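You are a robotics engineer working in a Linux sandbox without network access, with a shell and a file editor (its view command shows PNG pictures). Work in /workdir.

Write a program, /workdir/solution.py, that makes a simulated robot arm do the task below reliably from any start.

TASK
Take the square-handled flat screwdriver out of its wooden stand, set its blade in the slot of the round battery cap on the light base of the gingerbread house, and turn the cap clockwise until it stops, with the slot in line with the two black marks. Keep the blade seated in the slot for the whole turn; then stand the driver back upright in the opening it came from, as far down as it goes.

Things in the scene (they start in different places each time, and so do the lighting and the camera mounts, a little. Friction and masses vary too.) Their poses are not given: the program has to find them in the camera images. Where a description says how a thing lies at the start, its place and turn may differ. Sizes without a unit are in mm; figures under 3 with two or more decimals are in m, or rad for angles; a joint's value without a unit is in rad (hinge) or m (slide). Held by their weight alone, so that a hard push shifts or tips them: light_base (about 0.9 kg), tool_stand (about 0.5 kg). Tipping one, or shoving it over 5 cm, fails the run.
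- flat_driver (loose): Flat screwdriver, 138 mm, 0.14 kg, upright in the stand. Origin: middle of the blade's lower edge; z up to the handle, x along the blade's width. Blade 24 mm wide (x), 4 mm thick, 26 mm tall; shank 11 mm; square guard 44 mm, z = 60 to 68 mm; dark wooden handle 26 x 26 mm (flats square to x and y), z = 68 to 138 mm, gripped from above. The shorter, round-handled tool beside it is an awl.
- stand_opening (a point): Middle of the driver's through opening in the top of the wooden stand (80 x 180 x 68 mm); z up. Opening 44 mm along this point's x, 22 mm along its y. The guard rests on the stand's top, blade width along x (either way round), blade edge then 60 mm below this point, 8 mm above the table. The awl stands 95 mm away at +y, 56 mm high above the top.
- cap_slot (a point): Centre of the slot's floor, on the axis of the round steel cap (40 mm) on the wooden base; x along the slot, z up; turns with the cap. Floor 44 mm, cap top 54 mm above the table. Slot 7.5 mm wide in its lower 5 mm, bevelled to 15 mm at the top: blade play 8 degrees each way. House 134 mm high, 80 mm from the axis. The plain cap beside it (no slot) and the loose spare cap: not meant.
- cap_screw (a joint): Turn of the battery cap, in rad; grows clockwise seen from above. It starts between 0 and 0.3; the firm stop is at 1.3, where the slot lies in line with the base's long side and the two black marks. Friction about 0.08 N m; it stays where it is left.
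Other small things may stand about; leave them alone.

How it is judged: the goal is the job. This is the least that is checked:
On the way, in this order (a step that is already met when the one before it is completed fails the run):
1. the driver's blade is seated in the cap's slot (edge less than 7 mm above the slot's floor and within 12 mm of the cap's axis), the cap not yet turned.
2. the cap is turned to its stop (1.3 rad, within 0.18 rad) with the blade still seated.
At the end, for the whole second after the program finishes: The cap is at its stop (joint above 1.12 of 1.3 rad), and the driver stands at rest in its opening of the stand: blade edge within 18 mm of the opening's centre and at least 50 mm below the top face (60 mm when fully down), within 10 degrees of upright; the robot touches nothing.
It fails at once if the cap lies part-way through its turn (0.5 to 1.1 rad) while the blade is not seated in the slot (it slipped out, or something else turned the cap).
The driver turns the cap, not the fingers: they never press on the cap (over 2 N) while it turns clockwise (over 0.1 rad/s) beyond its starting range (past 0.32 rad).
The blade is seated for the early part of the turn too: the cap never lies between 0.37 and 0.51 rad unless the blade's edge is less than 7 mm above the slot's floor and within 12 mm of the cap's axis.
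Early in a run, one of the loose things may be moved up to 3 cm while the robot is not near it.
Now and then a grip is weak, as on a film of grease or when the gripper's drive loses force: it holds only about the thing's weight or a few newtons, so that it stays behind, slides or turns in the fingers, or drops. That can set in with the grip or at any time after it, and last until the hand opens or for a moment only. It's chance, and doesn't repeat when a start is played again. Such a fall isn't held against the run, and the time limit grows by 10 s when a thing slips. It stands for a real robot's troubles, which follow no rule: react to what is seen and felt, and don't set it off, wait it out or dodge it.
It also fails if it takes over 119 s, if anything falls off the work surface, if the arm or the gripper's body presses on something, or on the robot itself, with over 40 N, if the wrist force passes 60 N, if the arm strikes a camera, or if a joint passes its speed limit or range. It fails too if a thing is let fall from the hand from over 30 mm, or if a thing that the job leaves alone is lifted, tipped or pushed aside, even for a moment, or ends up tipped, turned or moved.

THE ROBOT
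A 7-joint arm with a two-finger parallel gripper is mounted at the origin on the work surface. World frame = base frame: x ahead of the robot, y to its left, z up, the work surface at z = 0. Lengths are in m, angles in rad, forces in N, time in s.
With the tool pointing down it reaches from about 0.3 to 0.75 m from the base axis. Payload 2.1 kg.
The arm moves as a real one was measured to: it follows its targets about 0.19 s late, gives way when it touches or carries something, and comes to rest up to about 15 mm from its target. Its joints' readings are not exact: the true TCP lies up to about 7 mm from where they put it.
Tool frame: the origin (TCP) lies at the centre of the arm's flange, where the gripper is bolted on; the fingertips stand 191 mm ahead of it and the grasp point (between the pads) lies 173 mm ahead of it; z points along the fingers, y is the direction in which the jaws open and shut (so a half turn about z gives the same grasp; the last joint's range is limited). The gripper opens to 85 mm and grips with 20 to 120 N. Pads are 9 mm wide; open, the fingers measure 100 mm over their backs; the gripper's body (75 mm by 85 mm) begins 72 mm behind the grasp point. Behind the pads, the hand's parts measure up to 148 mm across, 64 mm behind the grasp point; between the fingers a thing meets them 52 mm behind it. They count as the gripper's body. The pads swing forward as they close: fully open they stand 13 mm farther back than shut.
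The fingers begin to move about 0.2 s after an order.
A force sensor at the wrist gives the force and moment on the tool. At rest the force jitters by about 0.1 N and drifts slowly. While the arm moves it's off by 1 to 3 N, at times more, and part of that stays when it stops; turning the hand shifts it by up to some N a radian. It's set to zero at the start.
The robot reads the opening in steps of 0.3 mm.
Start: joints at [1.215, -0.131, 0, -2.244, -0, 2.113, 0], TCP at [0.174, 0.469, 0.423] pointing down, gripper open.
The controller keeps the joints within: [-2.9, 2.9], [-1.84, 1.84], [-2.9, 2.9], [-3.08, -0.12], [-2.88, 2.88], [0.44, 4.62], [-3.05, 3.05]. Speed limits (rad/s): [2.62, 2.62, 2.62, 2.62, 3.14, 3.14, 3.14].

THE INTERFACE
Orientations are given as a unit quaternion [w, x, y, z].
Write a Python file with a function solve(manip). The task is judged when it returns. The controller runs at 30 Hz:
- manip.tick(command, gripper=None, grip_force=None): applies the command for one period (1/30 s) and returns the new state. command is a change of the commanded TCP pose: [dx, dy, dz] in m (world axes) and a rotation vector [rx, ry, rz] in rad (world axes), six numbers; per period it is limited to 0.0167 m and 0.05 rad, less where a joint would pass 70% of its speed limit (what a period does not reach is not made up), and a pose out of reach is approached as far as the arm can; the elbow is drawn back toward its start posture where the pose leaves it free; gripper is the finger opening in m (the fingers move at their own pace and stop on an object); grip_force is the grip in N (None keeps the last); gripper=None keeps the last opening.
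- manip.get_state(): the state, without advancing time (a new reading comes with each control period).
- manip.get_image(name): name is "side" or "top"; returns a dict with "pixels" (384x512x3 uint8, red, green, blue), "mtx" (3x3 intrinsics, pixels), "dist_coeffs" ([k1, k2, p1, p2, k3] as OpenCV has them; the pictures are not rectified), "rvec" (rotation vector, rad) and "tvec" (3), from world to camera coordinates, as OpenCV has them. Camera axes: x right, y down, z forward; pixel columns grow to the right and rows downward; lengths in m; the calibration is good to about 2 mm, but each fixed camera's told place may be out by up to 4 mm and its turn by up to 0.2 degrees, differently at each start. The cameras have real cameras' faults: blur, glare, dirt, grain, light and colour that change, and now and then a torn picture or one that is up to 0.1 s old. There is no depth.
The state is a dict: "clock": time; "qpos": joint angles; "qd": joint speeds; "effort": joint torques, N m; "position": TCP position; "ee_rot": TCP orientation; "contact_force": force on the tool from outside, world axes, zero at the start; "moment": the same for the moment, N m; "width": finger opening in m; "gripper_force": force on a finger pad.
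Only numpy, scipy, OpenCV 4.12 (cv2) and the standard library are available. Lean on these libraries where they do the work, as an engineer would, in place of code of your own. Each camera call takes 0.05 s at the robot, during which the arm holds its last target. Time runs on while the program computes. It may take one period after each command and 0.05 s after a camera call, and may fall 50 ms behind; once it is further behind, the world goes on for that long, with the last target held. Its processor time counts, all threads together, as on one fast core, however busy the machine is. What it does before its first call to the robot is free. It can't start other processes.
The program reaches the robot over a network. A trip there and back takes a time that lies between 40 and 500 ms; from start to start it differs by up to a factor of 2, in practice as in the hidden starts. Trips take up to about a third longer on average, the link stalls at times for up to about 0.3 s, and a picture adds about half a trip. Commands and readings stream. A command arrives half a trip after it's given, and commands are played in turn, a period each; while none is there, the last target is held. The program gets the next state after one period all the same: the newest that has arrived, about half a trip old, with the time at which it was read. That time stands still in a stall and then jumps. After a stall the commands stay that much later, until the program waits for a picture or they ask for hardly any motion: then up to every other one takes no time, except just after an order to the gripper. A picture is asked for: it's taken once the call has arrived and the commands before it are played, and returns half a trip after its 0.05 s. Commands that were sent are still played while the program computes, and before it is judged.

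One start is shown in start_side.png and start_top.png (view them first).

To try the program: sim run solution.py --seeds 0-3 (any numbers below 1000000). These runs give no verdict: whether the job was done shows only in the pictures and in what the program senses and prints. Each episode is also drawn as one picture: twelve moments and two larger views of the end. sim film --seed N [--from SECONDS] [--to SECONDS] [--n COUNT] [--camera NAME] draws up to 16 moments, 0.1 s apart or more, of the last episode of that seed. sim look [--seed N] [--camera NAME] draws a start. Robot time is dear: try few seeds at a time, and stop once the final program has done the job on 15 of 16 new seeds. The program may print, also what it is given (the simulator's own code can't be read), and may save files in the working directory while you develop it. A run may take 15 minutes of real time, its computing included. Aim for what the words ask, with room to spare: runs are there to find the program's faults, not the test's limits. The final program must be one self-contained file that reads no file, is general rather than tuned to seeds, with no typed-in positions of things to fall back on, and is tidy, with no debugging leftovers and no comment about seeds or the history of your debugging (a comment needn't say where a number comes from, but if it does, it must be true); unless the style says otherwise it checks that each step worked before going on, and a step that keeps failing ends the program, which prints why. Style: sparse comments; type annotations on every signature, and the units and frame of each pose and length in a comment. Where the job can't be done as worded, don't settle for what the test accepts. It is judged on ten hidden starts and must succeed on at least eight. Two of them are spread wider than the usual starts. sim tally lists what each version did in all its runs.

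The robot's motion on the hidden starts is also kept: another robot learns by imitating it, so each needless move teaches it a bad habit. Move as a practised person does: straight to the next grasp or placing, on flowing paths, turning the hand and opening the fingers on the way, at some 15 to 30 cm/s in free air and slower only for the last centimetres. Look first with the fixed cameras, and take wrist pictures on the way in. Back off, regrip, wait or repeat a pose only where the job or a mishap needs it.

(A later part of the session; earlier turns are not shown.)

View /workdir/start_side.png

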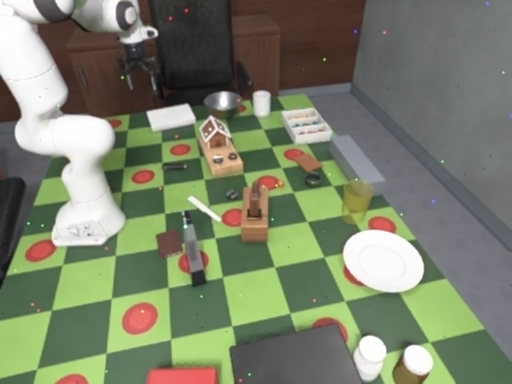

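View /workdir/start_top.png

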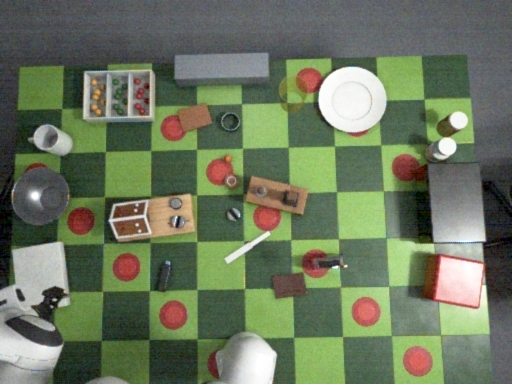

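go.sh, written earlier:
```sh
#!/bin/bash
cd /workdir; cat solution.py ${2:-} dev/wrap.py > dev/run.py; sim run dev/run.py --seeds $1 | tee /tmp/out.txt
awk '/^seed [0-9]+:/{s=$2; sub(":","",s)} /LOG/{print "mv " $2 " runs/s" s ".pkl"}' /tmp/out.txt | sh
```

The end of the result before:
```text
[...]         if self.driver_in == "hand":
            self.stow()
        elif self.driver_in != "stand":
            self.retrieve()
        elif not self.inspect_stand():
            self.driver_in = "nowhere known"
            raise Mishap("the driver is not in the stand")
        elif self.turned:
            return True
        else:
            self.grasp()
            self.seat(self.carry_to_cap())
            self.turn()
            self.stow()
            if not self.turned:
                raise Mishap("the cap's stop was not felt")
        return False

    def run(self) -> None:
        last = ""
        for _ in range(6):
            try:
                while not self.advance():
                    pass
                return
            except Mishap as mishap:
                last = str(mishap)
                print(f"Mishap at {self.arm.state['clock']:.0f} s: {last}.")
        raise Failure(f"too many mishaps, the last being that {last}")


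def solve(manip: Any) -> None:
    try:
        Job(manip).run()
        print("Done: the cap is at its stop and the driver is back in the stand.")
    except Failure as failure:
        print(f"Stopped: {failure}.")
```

```bash
cd /workdir && sed -n 695,752p solution.py; cat dev/go.sh; ls dev; for f in dev/i_*.py; do echo "== $f"; cat $f; done; cat dev/show.py
```

```bash
cd /workdir && sim tally | tail -40; ls runs | head -50; python dev/show.py 28 6 0 30 | head -170
```

```text
    def check_held(self) -> None:
        arm = self.arm
        if arm.empty():
            over_stand = np.linalg.norm((arm.edge() - self.scene.stand[:3])[:2]) < 0.03
            self.driver_in = "stand" if over_stand else "nowhere known"
            arm.let_go(OPEN)
            raise Mishap("the driver slipped out of the fingers")

    def make_firm(self) -> None:
        """The driver must be resting on something: a weak grip is opened and closed again."""
        arm = self.arm
        for _ in range(3):
            if arm.hold(0.4, arm.firm):
                return
            self.check_held()
            print("The grip is weak; gripping again.")
            arm.opening = arm.state["width"] + 0.012
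            arm.hold(0.3)
            arm.opening = 0.0
            arm.hold(arm.delay + 0.3)
        if not arm.firm():
            raise Failure("the fingers get no firm grip on the driver")

    def inspect_stand(self) -> bool:
        """Bring the open hand over the handle and see that the driver stands there."""
        arm, scene = self.arm, self.scene
        hover = STOWED + 0.075  # m, world frame
        yaw = nearest_yaw(scene.driver[3], arm.yaw, scene.driver)
        if np.linalg.norm((arm.pos - scene.driver[:3])[:2]) < 0.015 and abs(arm.lean) < 0.1:
            arm.glide(Leg(at(arm.pos, hover), arm.yaw, 0.2))
        else:
            rise = [Leg(at(arm.pos, hover + 0.04), arm.yaw, lean=arm.lean / 2)] if arm.pos[2] < hover + 0.04 else []
            arm.glide(*rise, Leg(at(scene.driver, hover + 0.04), yaw), Leg(at(scene.driver, hover), yaw, 0.12))
        side = arm.look("side")
        offset, _, moved = track(STAND, side, scene.stand + scene.side_bias)
        if moved:
            scene.stand, scene.driver = scene.stand + offset, scene.driver + offset
        if not self.handled:
            return True
        if not opening_covered(STOWED_FROM_SIDE, side, scene.stand + scene.side_bias):
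            return False
        scene.driver = scene.stand + pose_of(0, 0, STOWED)
        scene.driver[:3] += np.clip(scene.sight(STOWED_FROM_SIDE, side, scene.driver)[0], -0.006, 0.006)
        if self.turn_tried and not self.turned:
            scene.update_base(arm.look("top"))
            self.turned = scene.turn > CAP_STOP - 0.1
        return True

    def grasp(self) -> None:
        arm, scene = self.arm, self.scene
        yaw = nearest_yaw(scene.driver[3], arm.yaw, scene.driver)
        arm.correct()
        arm.glide(Leg(at(scene.driver, STOWED + 0.063), yaw, 0.1), Leg(at(scene.driver, STOWED), yaw, 0.12))
        arm.opening = 0.0
        arm.hold(0.1)
        top, side = arm.look("top"), arm.look("side")
        scene.update_base(top)
        self.tops.append(top)
#!/bin/bash
cd /workdir; cat solution.py ${2:-} dev/wrap.py > dev/run.py; sim run dev/run.py --seeds $1 | tee /tmp/out.txt
awk '/^seed [0-9]+:/{s=$2; sub(":","",s)} /LOG/{print "mv " $2 " runs/s" s ".pkl"}' /tmp/out.txt | sh
cal.py
calib.py
cap.py
crops.py
drop_only.py
e1.py
e1_tail.py
fits.py
fric.py
go.sh
grid.py
held.py
i_back.py
i_out.py
i_slide.py
i_slideback.py
i_slot.py
i_stay.py
i_weak.py
id.py
id2.py
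inject.py
kin.py
run.py
show.py
show1.py
show2.py
t1.py
t2.py
t3.py
t4.py
t5.py
t6.py
t7.py
t8.py
v2.py
vis.py
wrap.py
== dev/i_back.py

WHEN=lambda n,p,ds,db:n=='stow' and ds<db
TICKS,WIDTH=12,.029

# dev only: open the fingers once, to exercise the recovery
_step=Arm.step
_I={'left':None}
def _istep(self,pos,yaw,lean):
    import sys
    f=sys._getframe(1);job=None;names=[]
    while f:
        if type(f.f_locals.get('self')).__name__=='Job':job=f.f_locals['self'];names.append(f.f_code.co_name)
        f=f.f_back
    sc=job.scene;ds=np.linalg.norm((pos-sc.stand[:3])[:2]);db=np.linalg.norm((pos-sc.base[:3])[:2])
    if _I['left'] is None and job.driver_in=='hand' and WHEN(names[0],pos,ds,db):_I['left']=TICKS;print('INJECT',round(self.state['clock'],1))
    keep=self.opening
    if _I['left']:_I['left']-=1;self.opening=WIDTH
    _step(self,pos,yaw,lean);self.opening=keep
Arm.step=_istep
== dev/i_out.py

WHEN=lambda n,p,ds,db:n=='carry_to_cap' and ds>db
TICKS,WIDTH=12,.029

# dev only: open the fingers once, to exercise the recovery
_step=Arm.step
_I={'left':None}
def _istep(self,pos,yaw,lean):
    import sys
    f=sys._getframe(1);job=None;names=[]
    while f:
        if type(f.f_locals.get('self')).__name__=='Job':job=f.f_locals['self'];names.append(f.f_code.co_name)
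        f=f.f_back
    sc=job.scene;ds=np.linalg.norm((pos-sc.stand[:3])[:2]);db=np.linalg.norm((pos-sc.base[:3])[:2])
    if _I['left'] is None and job.driver_in=='hand' and WHEN(names[0],pos,ds,db):_I['left']=TICKS;print('INJECT',round(self.state['clock'],1))
    keep=self.opening
    if _I['left']:_I['left']-=1;self.opening=WIDTH
    _step(self,pos,yaw,lean);self.opening=keep
Arm.step=_istep
== dev/i_slide.py

WHEN=lambda n,p,ds,db:n=='carry_to_cap' and ds>db
TICKS,WIDTH=3,.0275

# dev only: open the fingers once, to exercise the recovery
_step=Arm.step
_I={'left':None}
def _istep(self,pos,yaw,lean):
    import sys
    f=sys._getframe(1);job=None;names=[]
    while f:
        if type(f.f_locals.get('self')).__name__=='Job':job=f.f_locals['self'];names.append(f.f_code.co_name)
        f=f.f_back
    sc=job.scene;ds=np.linalg.norm((pos-sc.stand[:3])[:2]);db=np.linalg.norm((pos-sc.base[:3])[:2])
    if _I['left'] is None and job.driver_in=='hand' and WHEN(names[0],pos,ds,db):_I['left']=TICKS;print('INJECT',round(self.state['clock'],1))
    keep=self.opening
    if _I['left']:_I['left']-=1;self.opening=WIDTH
    _step(self,pos,yaw,lean);self.opening=keep
Arm.step=_istep
== dev/i_slideback.py

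WHEN=lambda n,p,ds,db:n=='stow' and ds<db
TICKS,WIDTH=3,.0275

# dev only: open the fingers once, to exercise the recovery
_step=Arm.step
_I={'left':None}
def _istep(self,pos,yaw,lean):
    import sys
    f=sys._getframe(1);job=None;names=[]
    while f:
        if type(f.f_locals.get('self')).__name__=='Job':job=f.f_locals['self'];names.append(f.f_code.co_name)
        f=f.f_back
    sc=job.scene;ds=np.linalg.norm((pos-sc.stand[:3])[:2]);db=np.linalg.norm((pos-sc.base[:3])[:2])
    if _I['left'] is None and job.driver_in=='hand' and WHEN(names[0],pos,ds,db):_I['left']=TICKS;print('INJECT',round(self.state['clock'],1))
    keep=self.opening
    if _I['left']:_I['left']-=1;self.opening=WIDTH
    _step(self,pos,yaw,lean);self.opening=keep
Arm.step=_istep
== dev/i_slot.py

WHEN=lambda n,p,ds,db:n=='stow' and p[2]>.046
TICKS,WIDTH=30,.029

# dev only: open the fingers once, to exercise the recovery
_step=Arm.step
_I={'left':None}
def _istep(self,pos,yaw,lean):
    import sys
    f=sys._getframe(1);job=None;names=[]
    while f:
        if type(f.f_locals.get('self')).__name__=='Job':job=f.f_locals['self'];names.append(f.f_code.co_name)
        f=f.f_back
    sc=job.scene;ds=np.linalg.norm((pos-sc.stand[:3])[:2]);db=np.linalg.norm((pos-sc.base[:3])[:2])
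    if _I['left'] is None and job.driver_in=='hand' and WHEN(names[0],pos,ds,db):_I['left']=TICKS;print('INJECT',round(self.state['clock'],1))
    keep=self.opening
    if _I['left']:_I['left']-=1;self.opening=WIDTH
    _step(self,pos,yaw,lean);self.opening=keep
Arm.step=_istep
== dev/i_stay.py

WHEN=lambda n,p,ds,db:n=='carry_to_cap'
TICKS,WIDTH=40,.029

# dev only: open the fingers once, to exercise the recovery
_step=Arm.step
_I={'left':None}
def _istep(self,pos,yaw,lean):
    import sys
    f=sys._getframe(1);job=None;names=[]
    while f:
        if type(f.f_locals.get('self')).__name__=='Job':job=f.f_locals['self'];names.append(f.f_code.co_name)
        f=f.f_back
    sc=job.scene;ds=np.linalg.norm((pos-sc.stand[:3])[:2]);db=np.linalg.norm((pos-sc.base[:3])[:2])
    if _I['left'] is None and job.driver_in=='hand' and WHEN(names[0],pos,ds,db):_I['left']=TICKS;print('INJECT',round(self.state['clock'],1))
    keep=self.opening
    if _I['left']:_I['left']-=1;self.opening=WIDTH
    _step(self,pos,yaw,lean);self.opening=keep
Arm.step=_istep
== dev/i_weak.py

# dev only: low grip force from mid-turn until the hand opens
_tick=None
_step=Arm.step;_I={'on':None}
def _istep(self,pos,yaw,lean):
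    global GRIP_FORCE
    import sys
    if _I['on'] is None and sys._getframe(2).f_code.co_name=='turn':
        _I['n']=_I.get('n',0)+1
        if _I['n']>30:_I['on']=True;print('INJECT',self.state['clock'])
    if _I['on'] and self.opening>0:_I['on']=False
    if _I['on']:GRIP_FORCE=20.
    _step(self,pos,yaw,lean);GRIP_FORCE=80.
Arm.step=_istep
import pickle,sys,numpy as np,cv2
from scipy.spatial.transform import Rotation as Ro
np.set_printoptions(precision=1,suppress=True,linewidth=220,floatmode='fixed')
log,shots=pickle.load(open(f'runs/s{sys.argv[1]}.pkl','rb'));n=int(sys.argv[2]);t0,t1=map(float,sys.argv[3:5])
sh={k:c for c,i,s,k in shots}
for i,s in enumerate(log):
    if not t0<s['clock']<t1:continue
    if i in sh:print('--',sh[i])
    if i%n==0:
        R=Ro.from_quat(s['ee_rot'],scalar_first=True);p=s['position']+R.apply(s['lever']);y=np.arctan2(*R.apply([0,1,0])[1::-1])
        print(f"{s['clock']:.2f}",s['tag'],s['ref']*1e3,f"{s['yaw']:.2f} {s['lean']:.2f}",'m',p*1e3,f'{y:.3f}','F',s['contact_force'],'Mz %.2f'%s['moment'][2],f"{s['width']*1e3:.1f} {s['gripper_force']:.0f}",*([s['qpos']] if len(sys.argv)>5 else []))
```

```text
versions 1-2: 13 runs
version 3, dev/run.py: 2 runs, on seeds 1-2; peak wrist force 12 N, highest fall 0 mm, largest shift of a thing to be left alone 2 mm
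version 4, dev/run.py: 4 runs, on seeds 3-6; peak wrist force 11 N, highest fall 0 mm, largest shift of a thing to be left alone 2 mm
version 5, dev/run.py: 6 runs, on seeds 12-17; peak wrist force 7 N, highest fall 140 mm, largest shift of a thing to be left alone 78 mm
version 6, dev/run.py: 4 runs, on seeds 8-11; peak wrist force 11 N, highest fall 0 mm, largest shift of a thing to be left alone 2 mm
version 7, dev/run.py: 2 runs, on seeds 14-15; peak wrist force 22 N, highest fall 134 mm, largest shift of a thing to be left alone 6 mm
version 8, dev/run.py: 10 runs, on seeds 18-27; peak wrist force 17 N, highest fall 0 mm, largest shift of a thing to be left alone 2 mm
version 9, dev/run.py: 1 runs, on seeds 13; peak wrist force 4 N, highest fall 146 mm, largest shift of a thing to be left alone 2 mm
version 10, dev/run.py: 1 runs, on seeds 19; peak wrist force 11 N, highest fall 133 mm, largest shift of a thing to be left alone 2 mm
version 11, dev/run.py: 1 runs, on seeds 3; peak wrist force 10 N, highest fall 0 mm, largest shift of a thing to be left alone 0 mm
version 12, dev/run.py: 1 runs, on seeds 28; peak wrist force 12 N, highest fall 0 mm, largest shift of a thing to be left alone 0 mm
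version 13, dev/run.py: 1 runs, on seeds 29; peak wrist force 21 N, highest fall 21 mm, largest shift of a thing to be left alone 0 mm
version 14, dev/run.py: 1 runs, on seeds 30; peak wrist force 14 N, highest fall 99 mm, largest shift of a thing to be left alone 0 mm
The program as it stands hasn't run.
s1.pkl
s10.pkl
s11.pkl
s112.pkl
s113.pkl
s114.pkl
s115.pkl
s116.pkl
s117.pkl
s12.pkl
s13.pkl
s14.pkl
s15.pkl
s16.pkl
s17.pkl
s18.pkl
s19.pkl
s2.pkl
s20.pkl
s21.pkl
s213.pkl
s22.pkl
s23.pkl
s24.pkl
s25.pkl
s26.pkl
s27.pkl
s28.pkl
s29.pkl
s3.pkl
s30.pkl
s4.pkl
s5.pkl
s6.pkl
s8.pkl
s9.pkl
-- side
1.02 inspect_stand [175.1 462.9 152.4] -0.36 0.00 m [174.4 469.3 152.4] -0.356 F [ 0.0 -0.1 -0.0] Mz -0.00 85.3 0
1.24 inspect_stand [181.0 457.2 151.9] -0.34 0.00 m [174.4 469.2 152.4] -0.356 F [-0.0 -0.0  0.1] Mz -0.00 85.3 0
1.46 inspect_stand [208.9 430.1 149.8] -0.29 0.00 m [174.4 469.3 152.4] -0.356 F [-0.1  0.0 -0.0] Mz -0.00 85.3 0
1.63 inspect_stand [248.7 391.6 146.8] -0.20 0.00 m [175.6 468.8 152.4] -0.355 F [-0.8  0.5  0.0] Mz 0.00 70.9 0
1.85 inspect_stand [288.8 352.6 143.8] -0.12 0.00 m [194.5 455.1 149.6] -0.317 F [-1.1 -0.9  1.4] Mz 0.00 62.0 0
2.06 inspect_stand [328.9 313.7 140.8] -0.04 0.00 m [238.6 417.8 145.9] -0.247 F [0.6 0.1 1.1] Mz 0.00 62.0 0
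2.26 inspect_stand [369.1 274.8 137.7] 0.05 0.00 m [282.3 375.4 143.8] -0.169 F [0.1 0.5 2.5] Mz 0.00 62.0 0
2.40 inspect_stand [409.2 235.9 134.7] 0.13 0.00 m [310.1 346.6 142.3] -0.111 F [ 2.1  0.6 -1.7] Mz -0.00 62.0 0
2.63 inspect_stand [449.4 196.9 131.7] 0.21 0.00 m [352.6 303.2 139.7] -0.017 F [0.2 0.9 1.4] Mz 0.01 62.0 0
2.84 inspect_stand [489.5 158.0 128.6] 0.30 0.00 m [385.8 267.6 136.8] 0.059 F [-0.5  0.8  0.0] Mz 0.01 62.0 0
3.06 inspect_stand [529.3 119.5 125.4] 0.38 0.00 m [427.3 226.0 134.3] 0.149 F [-1.2  0.3  0.6] Mz 0.01 62.0 0
3.24 inspect_stand [557.8  91.9 116.3] 0.44 0.00 m [464.4 187.3 132.2] 0.226 F [ 0.9 -0.1 -0.0] Mz -0.00 62.0 0
3.46 inspect_stand [564.1  85.7  96.7] 0.45 0.00 m [507.2 144.9 129.8] 0.316 F [ 1.5  0.5 -1.2] Mz 0.00 62.0 0
3.65 inspect_stand [564.1  85.7  84.4] 0.45 0.00 m [544.5 109.3 126.1] 0.389 F [-0.4  1.5  1.6] Mz -0.00 62.0 0
3.83 inspect_stand [564.1  85.7  83.0] 0.45 0.00 m [564.9  86.6 114.5] 0.431 F [ 0.9 -0.4 -0.0] Mz -0.00 62.0 0
-- side
4.65 grasp [566.2  83.7  76.7] 0.45 0.00 m [572.0  86.4  78.4] 0.453 F [-0.1  0.2  0.3] Mz 0.01 62.0 0
4.84 grasp [564.7  85.2  63.8] 0.45 0.00 m [572.0  86.7  78.4] 0.453 F [0.1 0.1 0.4] Mz 0.00 62.0 0
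5.06 grasp [564.1  85.7  40.9] 0.45 0.00 m [572.0  87.4  78.1] 0.454 F [-0.1  0.3  0.3] Mz 0.00 62.0 0
5.21 grasp [564.1  85.7  18.9] 0.45 0.00 m [572.2  88.7  77.0] 0.455 F [0.1 0.6 0.7] Mz -0.00 62.0 0
5.45 grasp [564.1  85.7   8.8] 0.45 0.00 m [570.6  90.6  62.9] 0.457 F [0.7 0.6 1.1] Mz 0.01 62.0 0
5.66 grasp [564.1  85.7   8.0] 0.45 0.00 m [569.0  90.0  37.6] 0.458 F [-0.1  0.6  0.8] Mz -0.01 62.0 0
-- side
6.83 make_firm [564.1  85.7   8.0] 0.45 0.00 m [568.7  90.1   8.7] 0.454 F [ 0.1  0.1 -0.9] Mz -0.01 25.6 21
7.08 make_firm [564.1  85.7   8.0] 0.45 0.00 m [568.7  90.0   8.7] 0.454 F [ 0.1  0.1 -1.0] Mz -0.00 25.6 21
7.28 make_firm [564.1  85.7   8.0] 0.45 0.00 m [568.6  90.2   8.6] 0.454 F [ 0.3  0.3 -0.7] Mz -0.00 25.6 21
7.47 make_firm [564.1  85.7   8.0] 0.45 0.00 m [568.3  90.8   8.3] 0.454 F [-0.3 -0.1  1.6] Mz 0.01 25.6 21
7.65 make_firm [564.1  85.7   8.0] 0.45 0.00 m [568.3  91.1   8.2] 0.453 F [-0.5 -0.2  1.5] Mz -0.00 25.6 21
7.88 make_firm [564.1  85.7   8.0] 0.45 0.00 m [568.0  91.7   7.9] 0.453 F [-0.2  0.1  0.4] Mz 0.01 37.5 0
8.07 make_firm [564.1  85.7   8.0] 0.45 0.00 m [567.8  92.1   7.5] 0.453 F [-0.0  0.2  0.3] Mz -0.00 27.8 0
8.23 make_firm [564.1  85.7   8.0] 0.45 0.00 m [568.6  92.4   8.8] 0.453 F [ 0.0  0.4 -1.2] Mz 0.00 24.2 78
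8.47 carry_to_cap [565.5  82.9   7.9] 0.45 -0.00 m [569.6  89.6   7.9] 0.453 F [ 0.0  0.2 -1.2] Mz -0.00 24.2 78
8.62 carry_to_cap [565.5  82.9  17.6] 0.45 -0.00 m [569.5  89.6   7.7] 0.453 F [ 0.2  0.2 -1.2] Mz 0.01 24.2 78
8.88 carry_to_cap [565.5  82.9  44.9] 0.45 -0.00 m [569.4  89.6   7.5] 0.453 F [ 0.0  0.2 -1.0] Mz -0.00 24.2 78
9.07 carry_to_cap [565.5  82.9  77.5] 0.45 -0.00 m [570.4  89.9   9.4] 0.453 F [-0.1  0.2 -1.4] Mz 0.00 24.2 78
9.28 carry_to_cap [565.4  82.4 118.6] 0.45 -0.00 m [571.2  90.5  22.4] 0.454 F [ 0.8  0.0 -2.7] Mz 0.01 24.2 78
9.42 carry_to_cap [563.6  66.3 156.2] 0.39 0.00 m [572.0  91.0  43.1] 0.454 F [-0.7  0.2 -0.7] Mz -0.00 24.2 78
9.68 carry_to_cap [558.4  19.7 164.9] 0.20 0.00 m [572.8  91.4  92.7] 0.455 F [ 1.1  1.1 -2.1] Mz 0.00 24.2 78
9.88 carry_to_cap [552.3 -35.5 165.0] -0.02 0.00 m [571.9  88.6 133.7] 0.439 F [-1.8  1.1  0.1] Mz -0.01 24.2 78
10.08 carry_to_cap [546.1 -90.8 165.0] -0.24 0.00 m [571.2  62.5 167.5] 0.331 F [0.1 1.7 0.2] Mz 0.01 24.2 78
10.28 carry_to_cap [ 539.9 -146.1  165.0] -0.46 0.00 m [568.4   8.5 172.9] 0.144 F [ 1.6  0.4 -1.5] Mz -0.00 24.2 78
10.47 carry_to_cap [ 534.2 -197.6  162.3] -0.66 0.00 m [558.5 -52.4 168.7] -0.074 F [ 0.4 -1.1 -2.5] Mz -0.00 24.2 78
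10.65 carry_to_cap [ 531.4 -222.8  140.7] -0.76 0.00 m [ 551.0 -101.1  168.3] -0.265 F [ 0.1 -1.5 -2.0] Mz 0.00 24.2 79
10.88 carry_to_cap [ 531.1 -225.1  108.8] -0.77 0.00 m [ 540.8 -162.8  169.4] -0.508 F [-0.9 -0.1 -0.5] Mz -0.00 24.2 78
11.07 carry_to_cap [ 531.1 -225.1   88.8] -0.77 0.00 m [ 533.6 -209.8  164.1] -0.683 F [-1.2 -2.8  1.7] Mz 0.00 24.2 79
11.28 carry_to_cap [ 531.1 -225.1   78.1] -0.77 0.00 m [ 536.0 -228.8  137.6] -0.754 F [ 1.0 -0.5 -1.0] Mz -0.00 24.2 79
11.48 carry_to_cap [ 531.1 -225.1   76.0] -0.77 0.00 m [ 537.4 -226.1  103.4] -0.756 F [ 0.9  0.5 -0.3] Mz -0.00 24.2 79
-- side
12.22 seat [ 530.7 -225.1   77.3] -0.77 0.00 m [ 537.1 -224.6   78.2] -0.758 F [-0.1 -0.1 -1.0] Mz -0.00 24.2 79
12.41 seat [ 531.3 -224.9   70.3] -0.77 0.00 m [ 537.2 -224.5   78.2] -0.758 F [-0.2 -0.1 -1.0] Mz -0.00 24.2 79
12.62 seat [ 531.9 -224.8   62.3] -0.77 0.00 m [ 537.4 -224.2   78.1] -0.757 F [-0.2 -0.1 -1.0] Mz 0.00 24.2 79
12.82 seat [ 532.0 -224.8   54.3] -0.77 0.00 m [ 538.1 -223.6   76.4] -0.761 F [-0.2  0.2 -0.6] Mz 0.00 24.2 79
13.02 seat [ 532.0 -224.8   46.5] -0.77 0.00 m [ 538.4 -223.0   69.5] -0.765 F [-0.1 -0.2 -1.1] Mz -0.00 24.2 79
13.20 seat [ 532.0 -224.8   44.0] -0.77 0.00 m [ 538.7 -222.6   61.2] -0.767 F [-0.3  0.2 -1.2] Mz -0.00 24.2 79
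13.42 seat [ 532.0 -224.8   44.0] -0.77 0.00 m [ 537.3 -224.7   53.7] -0.771 F [-0.8 -0.8 -0.5] Mz -0.00 24.2 79
13.60 seat [ 532.0 -224.8   44.0] -0.77 0.00 m [ 537.8 -224.8   49.1] -0.771 F [-2.0 -1.0  2.6] Mz -0.00 24.2 79
13.80 seat [ 532.0 -224.8   44.0] -0.77 0.00 m [ 537.6 -224.9   48.9] -0.772 F [-2.0 -0.7  7.8] Mz -0.00 24.2 79
13.99 seat [ 532.0 -224.8   44.0] -0.77 0.00 m [ 537.5 -224.9   48.7] -0.772 F [-2.2 -0.5 11.4] Mz 0.01 24.2 80
14.22 seat [ 532.0 -224.8   44.0] -0.77 0.00 m [ 537.5 -224.9   48.7] -0.772 F [-2.0 -0.5 11.8] Mz 0.00 24.2 80
14.36 seat [ 532.0 -224.8   44.0] -0.77 0.00 m [ 537.5 -224.9   48.7] -0.772 F [-1.9 -0.6 11.6] Mz 0.01 24.2 80
14.62 seat [ 532.0 -224.8   44.0] -0.77 0.00 m [ 537.5 -224.9   48.7] -0.772 F [-1.9 -0.7 11.5] Mz 0.01 24.2 80
14.82 seat [ 532.0 -224.8   44.0] -0.77 0.00 m [ 537.5 -224.9   48.7] -0.772 F [-2.0 -0.7 11.4] Mz 0.01 24.2 80
14.98 seat [ 532.0 -224.8   44.3] -0.77 0.00 m [ 537.5 -224.9   48.7] -0.772 F [-1.9 -0.7 11.4] Mz 0.00 24.2 80
15.22 seat [ 532.0 -224.8   54.7] -0.77 0.00 m [ 537.5 -224.9   48.7] -0.772 F [-1.8 -0.7 11.3] Mz 0.01 24.2 80
15.38 seat [ 530.8 -226.0   63.7] -0.77 0.00 m [ 537.5 -224.9   48.7] -0.772 F [-1.8 -0.6 11.3] Mz 0.01 24.2 80
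15.60 seat [ 529.2 -227.6   57.3] -0.77 0.00 m [ 537.7 -225.0   49.2] -0.772 F [-1.2 -1.1  0.7] Mz 0.00 24.2 79
15.79 seat [ 529.2 -227.6   49.3] -0.77 0.00 m [ 537.6 -225.0   52.6] -0.771 F [-1.2 -0.4 -1.8] Mz 0.00 24.2 79
16.00 seat [ 529.2 -227.6   44.1] -0.77 0.00 m [ 540.6 -225.3   62.0] -0.770 F [-0.1  0.0 -1.1] Mz 0.00 24.2 79
16.22 seat [ 529.2 -227.6   44.0] -0.77 0.00 m [ 537.4 -224.7   58.8] -0.772 F [-0.6  0.2 -0.6] Mz -0.00 24.2 79
16.43 seat [ 529.2 -227.6   44.0] -0.77 0.00 m [ 536.1 -224.3   49.7] -0.772 F [ 0.3  0.1 -1.3] Mz -0.01 24.2 79
16.62 seat [ 529.2 -227.6   44.0] -0.77 0.00 m [ 536.6 -224.6   49.0] -0.773 F [-0.6  0.0  5.3] Mz 0.01 24.2 79
16.81 seat [ 529.2 -227.6   44.0] -0.77 0.00 m [ 536.6 -224.6   48.9] -0.773 F [-0.5 -0.1  7.5] Mz 0.01 24.2 80
17.01 seat [ 529.2 -227.6   44.0] -0.77 0.00 m [ 536.6 -224.6   48.9] -0.773 F [-0.6 -0.1  8.0] Mz 0.00 24.2 80
17.20 seat [ 529.2 -227.6   44.0] -0.77 0.00 m [ 536.6 -224.6   48.9] -0.772 F [-0.6 -0.1  8.3] Mz -0.00 24.2 80
17.41 seat [ 529.2 -227.6   44.0] -0.77 0.00 m [ 536.6 -224.6   48.8] -0.772 F [-0.6 -0.1  8.6] Mz 0.00 24.2 80
17.60 seat [ 529.2 -227.6   44.0] -0.77 0.00 m [ 536.6 -224.6   48.8] -0.772 F [-0.7 -0.1  8.8] Mz -0.01 24.2 80
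17.80 seat [ 529.2 -227.6   44.0] -0.77 0.00 m [ 536.6 -224.6   48.8] -0.771 F [-0.7 -0.2  9.1] Mz -0.00 24.2 80
18.00 stow [ 527.1 -225.1   42.9] -0.77 0.00 m [ 536.5 -224.6   44.0] -0.771 F [-0.7 -0.1  9.4] Mz -0.01 24.2 80
18.23 stow [ 527.1 -225.1   54.1] -0.77 0.00 m [ 536.6 -224.6   44.0] -0.771 F [-0.7  0.0  9.6] Mz -0.01 24.2 80
18.43 stow [ 527.1 -225.1   87.6] -0.77 0.00 m [ 536.7 -224.6   44.2] -0.771 F [-0.9  0.0  5.6] Mz -0.01 24.2 80
18.61 stow [ 527.5 -221.4  137.0] -0.76 0.00 m [ 536.9 -224.7   44.5] -0.771 F [-0.0 -0.3 -0.8] Mz -0.01 24.2 79
18.82 stow [ 530.9 -191.3  162.7] -0.64 0.00 m [ 537.0 -224.5   54.7] -0.771 F [-0.9  0.1 -2.9] Mz -0.00 24.2 79
18.96 stow [ 537.0 -137.9  165.0] -0.43 0.00 m [ 538.0 -223.8   78.2] -0.769 F [-0.5 -1.9 -3.2] Mz -0.01 24.2 79
19.21 stow [543.4 -82.3 165.0] -0.21 0.00 m [ 541.2 -215.9  143.3] -0.738 F [ 0.1 -2.2  1.4] Mz -0.02 24.2 79
19.43 stow [549.7 -26.7 165.0] 0.01 0.00 m [ 548.4 -175.5  169.8] -0.584 F [-0.5 -2.7 -3.0] Mz -0.01 24.2 79
19.62 stow [556.0  28.8 164.9] 0.23 0.00 m [ 553.3 -114.1  166.7] -0.375 F [-0.3  0.3 -2.8] Mz -0.00 24.2 79
19.82 stow [561.0  72.8 156.5] 0.40 0.00 m [556.5 -54.8 163.4] -0.157 F [ 0.4  1.1 -1.9] Mz -0.01 24.2 79
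20.02 stow [562.5  85.4 125.7] 0.45 0.00 m [559.5   0.3 163.5] 0.061 F [-0.2 -0.6 -2.2] Mz -0.01 24.2 79
20.23 stow [562.5  85.7  92.8] 0.45 0.00 m [561.9  53.7 163.9] 0.269 F [ 0.0 -1.0 -0.4] Mz 0.00 24.2 79
20.41 stow [562.5  85.7  75.4] 0.45 0.00 m [565.6  87.8 153.8] 0.396 F [-1.0  2.9  0.9] Mz 0.01 24.2 79
20.62 stow [562.5  85.7  63.3] 0.45 0.00 m [571.3  95.8 119.0] 0.436 F [ 0.6 -0.4 -1.6] Mz -0.01 24.2 79
20.82 stow [562.5  85.7  51.3] 0.45 0.00 m [570.3  91.5  82.5] 0.435 F [-0.3  0.4 -2.3] Mz -0.01 24.2 79
21.01 stow [562.5  85.7  39.3] 0.45 0.00 m [569.8  91.1  67.7] 0.436 F [ 0.1 -0.3 -1.1] Mz -0.00 24.2 79
21.21 stow [562.5  85.7  27.3] 0.45 0.00 m [570.1  91.7  59.1] 0.438 F [ 0.2  0.6 -1.1] Mz -0.00 24.2 79
21.43 stow [562.5  85.7  15.4] 0.45 0.00 m [569.9  91.5  47.2] 0.438 F [-0.5  0.0 -1.6] Mz -0.01 24.2 79
21.62 stow [562.5  85.7   6.4] 0.45 0.00 m [569.7  91.3  34.8] 0.439 F [ 0.2 -0.4 -0.7] Mz 0.00 24.2 79
21.77 stow [562.5  85.7   4.0] 0.45 0.00 m [569.6  91.2  25.6] 0.439 F [-0.1  0.1 -0.2] Mz -0.00 24.2 79
22.02 stow [562.5  85.7   4.0] 0.45 0.00 m [569.4  91.2  11.1] 0.439 F [ 0.1  0.3 -2.1] Mz -0.00 24.2 79
22.22 release [561.2  88.4   9.3] 0.45 0.00 m [569.8  94.3  14.4] 0.440 F [-0.8  0.2  2.8] Mz -0.00 24.2 79
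22.40 inspect_stand [561.2  88.4   9.4] 0.45 0.00 m [570.0  94.2  14.4] 0.441 F [-0.9  0.2  2.8] Mz -0.01 24.2 79
22.62 inspect_stand [561.2  88.4  18.2] 0.45 0.00 m [570.0  94.1  14.3] 0.441 F [0.1 0.3 0.7] Mz 0.00 25.0 49
22.82 inspect_stand [561.2  88.4  49.0] 0.45 0.00 m [568.3  93.0  10.0] 0.443 F [-0.4 -0.6  0.1] Mz -0.00 52.8 0
23.02 inspect_stand [561.2  88.4  76.9] 0.45 0.00 m [567.8  91.9   8.1] 0.447 F [ 0.3 -0.2  0.1] Mz -0.01 62.0 0
23.23 inspect_stand [561.2  88.4  83.0] 0.45 0.00 m [569.5  91.4  17.5] 0.449 F [-0.6  1.4 -0.9] Mz -0.00 62.0 0
-- side
23.96 grasp [567.1  87.6  85.4] 0.45 0.00 m [572.1  91.1  85.8] 0.449 F [ 0.2 -0.1  0.1] Mz -0.00 62.0 0
24.15 grasp [565.8  86.9  77.3] 0.45 0.00 m [572.1  91.0  85.8] 0.449 F [0.1 0.0 0.2] Mz -0.01 62.0 0
24.32 grasp [564.3  86.2  57.2] 0.45 0.00 m [572.1  91.0  85.8] 0.449 F [ 0.1 -0.1  0.1] Mz 0.00 62.0 0
24.56 grasp [564.1  86.1  33.4] 0.45 0.00 m [569.4  90.5  83.4] 0.449 F [0.5 0.3 0.4] Mz -0.00 62.0 0
24.77 grasp [564.1  86.1  14.1] 0.45 0.00 m [567.0  89.9  67.5] 0.450 F [-0.7  0.1  1.0] Mz 0.00 62.0 0
24.96 grasp [564.1  86.1   8.1] 0.45 0.00 m [565.8  89.9  43.0] 0.449 F [ 2.3  0.2 -0.2] Mz -0.01 62.0 0
25.17 grasp [564.1  86.1   8.0] 0.45 0.00 m [565.0  90.1  17.5] 0.449 F [-0.5 -0.3 -1.1] Mz -0.00 62.0 0
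-- side
26.38 make_firm [564.1  86.1   8.0] 0.45 0.00 m [565.6  90.2   1.4] 0.449 F [ 0.0 -0.1 -0.4] Mz 0.00 25.9 6
26.53 make_firm [564.1  86.1   8.0] 0.45 0.00 m [565.6  90.2   1.4] 0.449 F [ 0.0 -0.1 -0.4] Mz 0.00 25.9 6
26.74 make_firm [564.1  86.1   8.0] 0.45 0.00 m [565.6  90.2   1.4] 0.449 F [-0.1 -0.1 -0.2] Mz 0.00 25.9 6
26.96 make_firm [564.1  86.1   8.0] 0.45 0.00 m [565.6  90.2   1.4] 0.449 F [-0.2 -0.0  0.0] Mz -0.00 25.9 6
27.15 make_firm [564.1  86.1   8.0] 0.45 0.00 m [565.6  90.1   1.4] 0.449 F [-0.1 -0.2  0.1] Mz 0.00 34.2 0
27.35 make_firm [564.1  86.1   8.0] 0.45 0.00 m [565.6  90.0   1.3] 0.449 F [-0.0 -0.1  0.0] Mz 0.01 37.8 0
27.57 make_firm [564.1  86.1   8.0] 0.45 0.00 m [566.1  90.0   1.9] 0.449 F [ 0.3 -0.1 -1.1] Mz 0.00 24.2 78
27.78 make_firm [564.1  86.1   8.0] 0.45 0.00 m [566.0  89.9   1.7] 0.450 F [ 0.2 -0.1  0.6] Mz -0.01 24.2 78
27.97 carry_to_cap [564.8  84.7  15.9] 0.45 0.00 m [566.7  88.4   8.0] 0.450 F [0.2 0.1 1.2] Mz -0.00 24.2 78
28.17 carry_to_cap [564.8  84.7  31.9] 0.45 0.00 m [566.7  88.4   8.0] 0.450 F [0.1 0.0 1.4] Mz -0.00 24.2 78
28.38 carry_to_cap [564.8  84.7  62.3] 0.45 0.00 m [566.7  88.5   8.0] 0.450 F [ 0.3  0.1 -0.2] Mz -0.00 24.2 78
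28.56 carry_to_cap [564.8  84.7  98.3] 0.45 0.00 m [567.8  88.3  11.1] 0.450 F [-0.2 -0.3 -1.7] Mz 0.01 24.2 78
28.77 carry_to_cap [564.2  79.2 142.2] 0.43 0.00 m [568.4  87.7  33.5] 0.449 F [ 0.1  1.2 -2.3] Mz -0.00 24.2 78
28.93 carry_to_cap [560.5  45.1 163.7] 0.29 0.00 m [569.8  87.7  60.2] 0.449 F [-0.9  0.8 -0.1] Mz -0.01 24.2 78
29.14 carry_to_cap [554.6  -9.2 165.0] 0.08 0.00 m [569.3  87.3 104.3] 0.447 F [-0.3 -0.0 -1.4] Mz -0.00 24.2 78
29.37 carry_to_cap [548.5 -64.9 165.0] -0.14 0.00 m [568.5  74.9 148.5] 0.398 F [-1.3  1.4  1.0] Mz 0.01 24.2 78
29.55 carry_to_cap [ 542.5 -120.6  165.0] -0.36 0.00 m [566.9  36.7 164.8] 0.254 F [ 1.6  0.7 -0.8] Mz -0.00 24.2 78
29.75 carry_to_cap [ 536.5 -175.8  164.7] -0.58 0.00 m [559.8 -24.6 163.2] 0.044 F [ 0.1 -0.4 -0.7] Mz -0.01 24.2 78
29.98 carry_to_cap [ 532.1 -215.8  153.4] -0.74 0.00 m [549.2 -92.2 160.9] -0.211 F [ 1.8  3.1 -1.1] Mz -0.00 24.2 78
```

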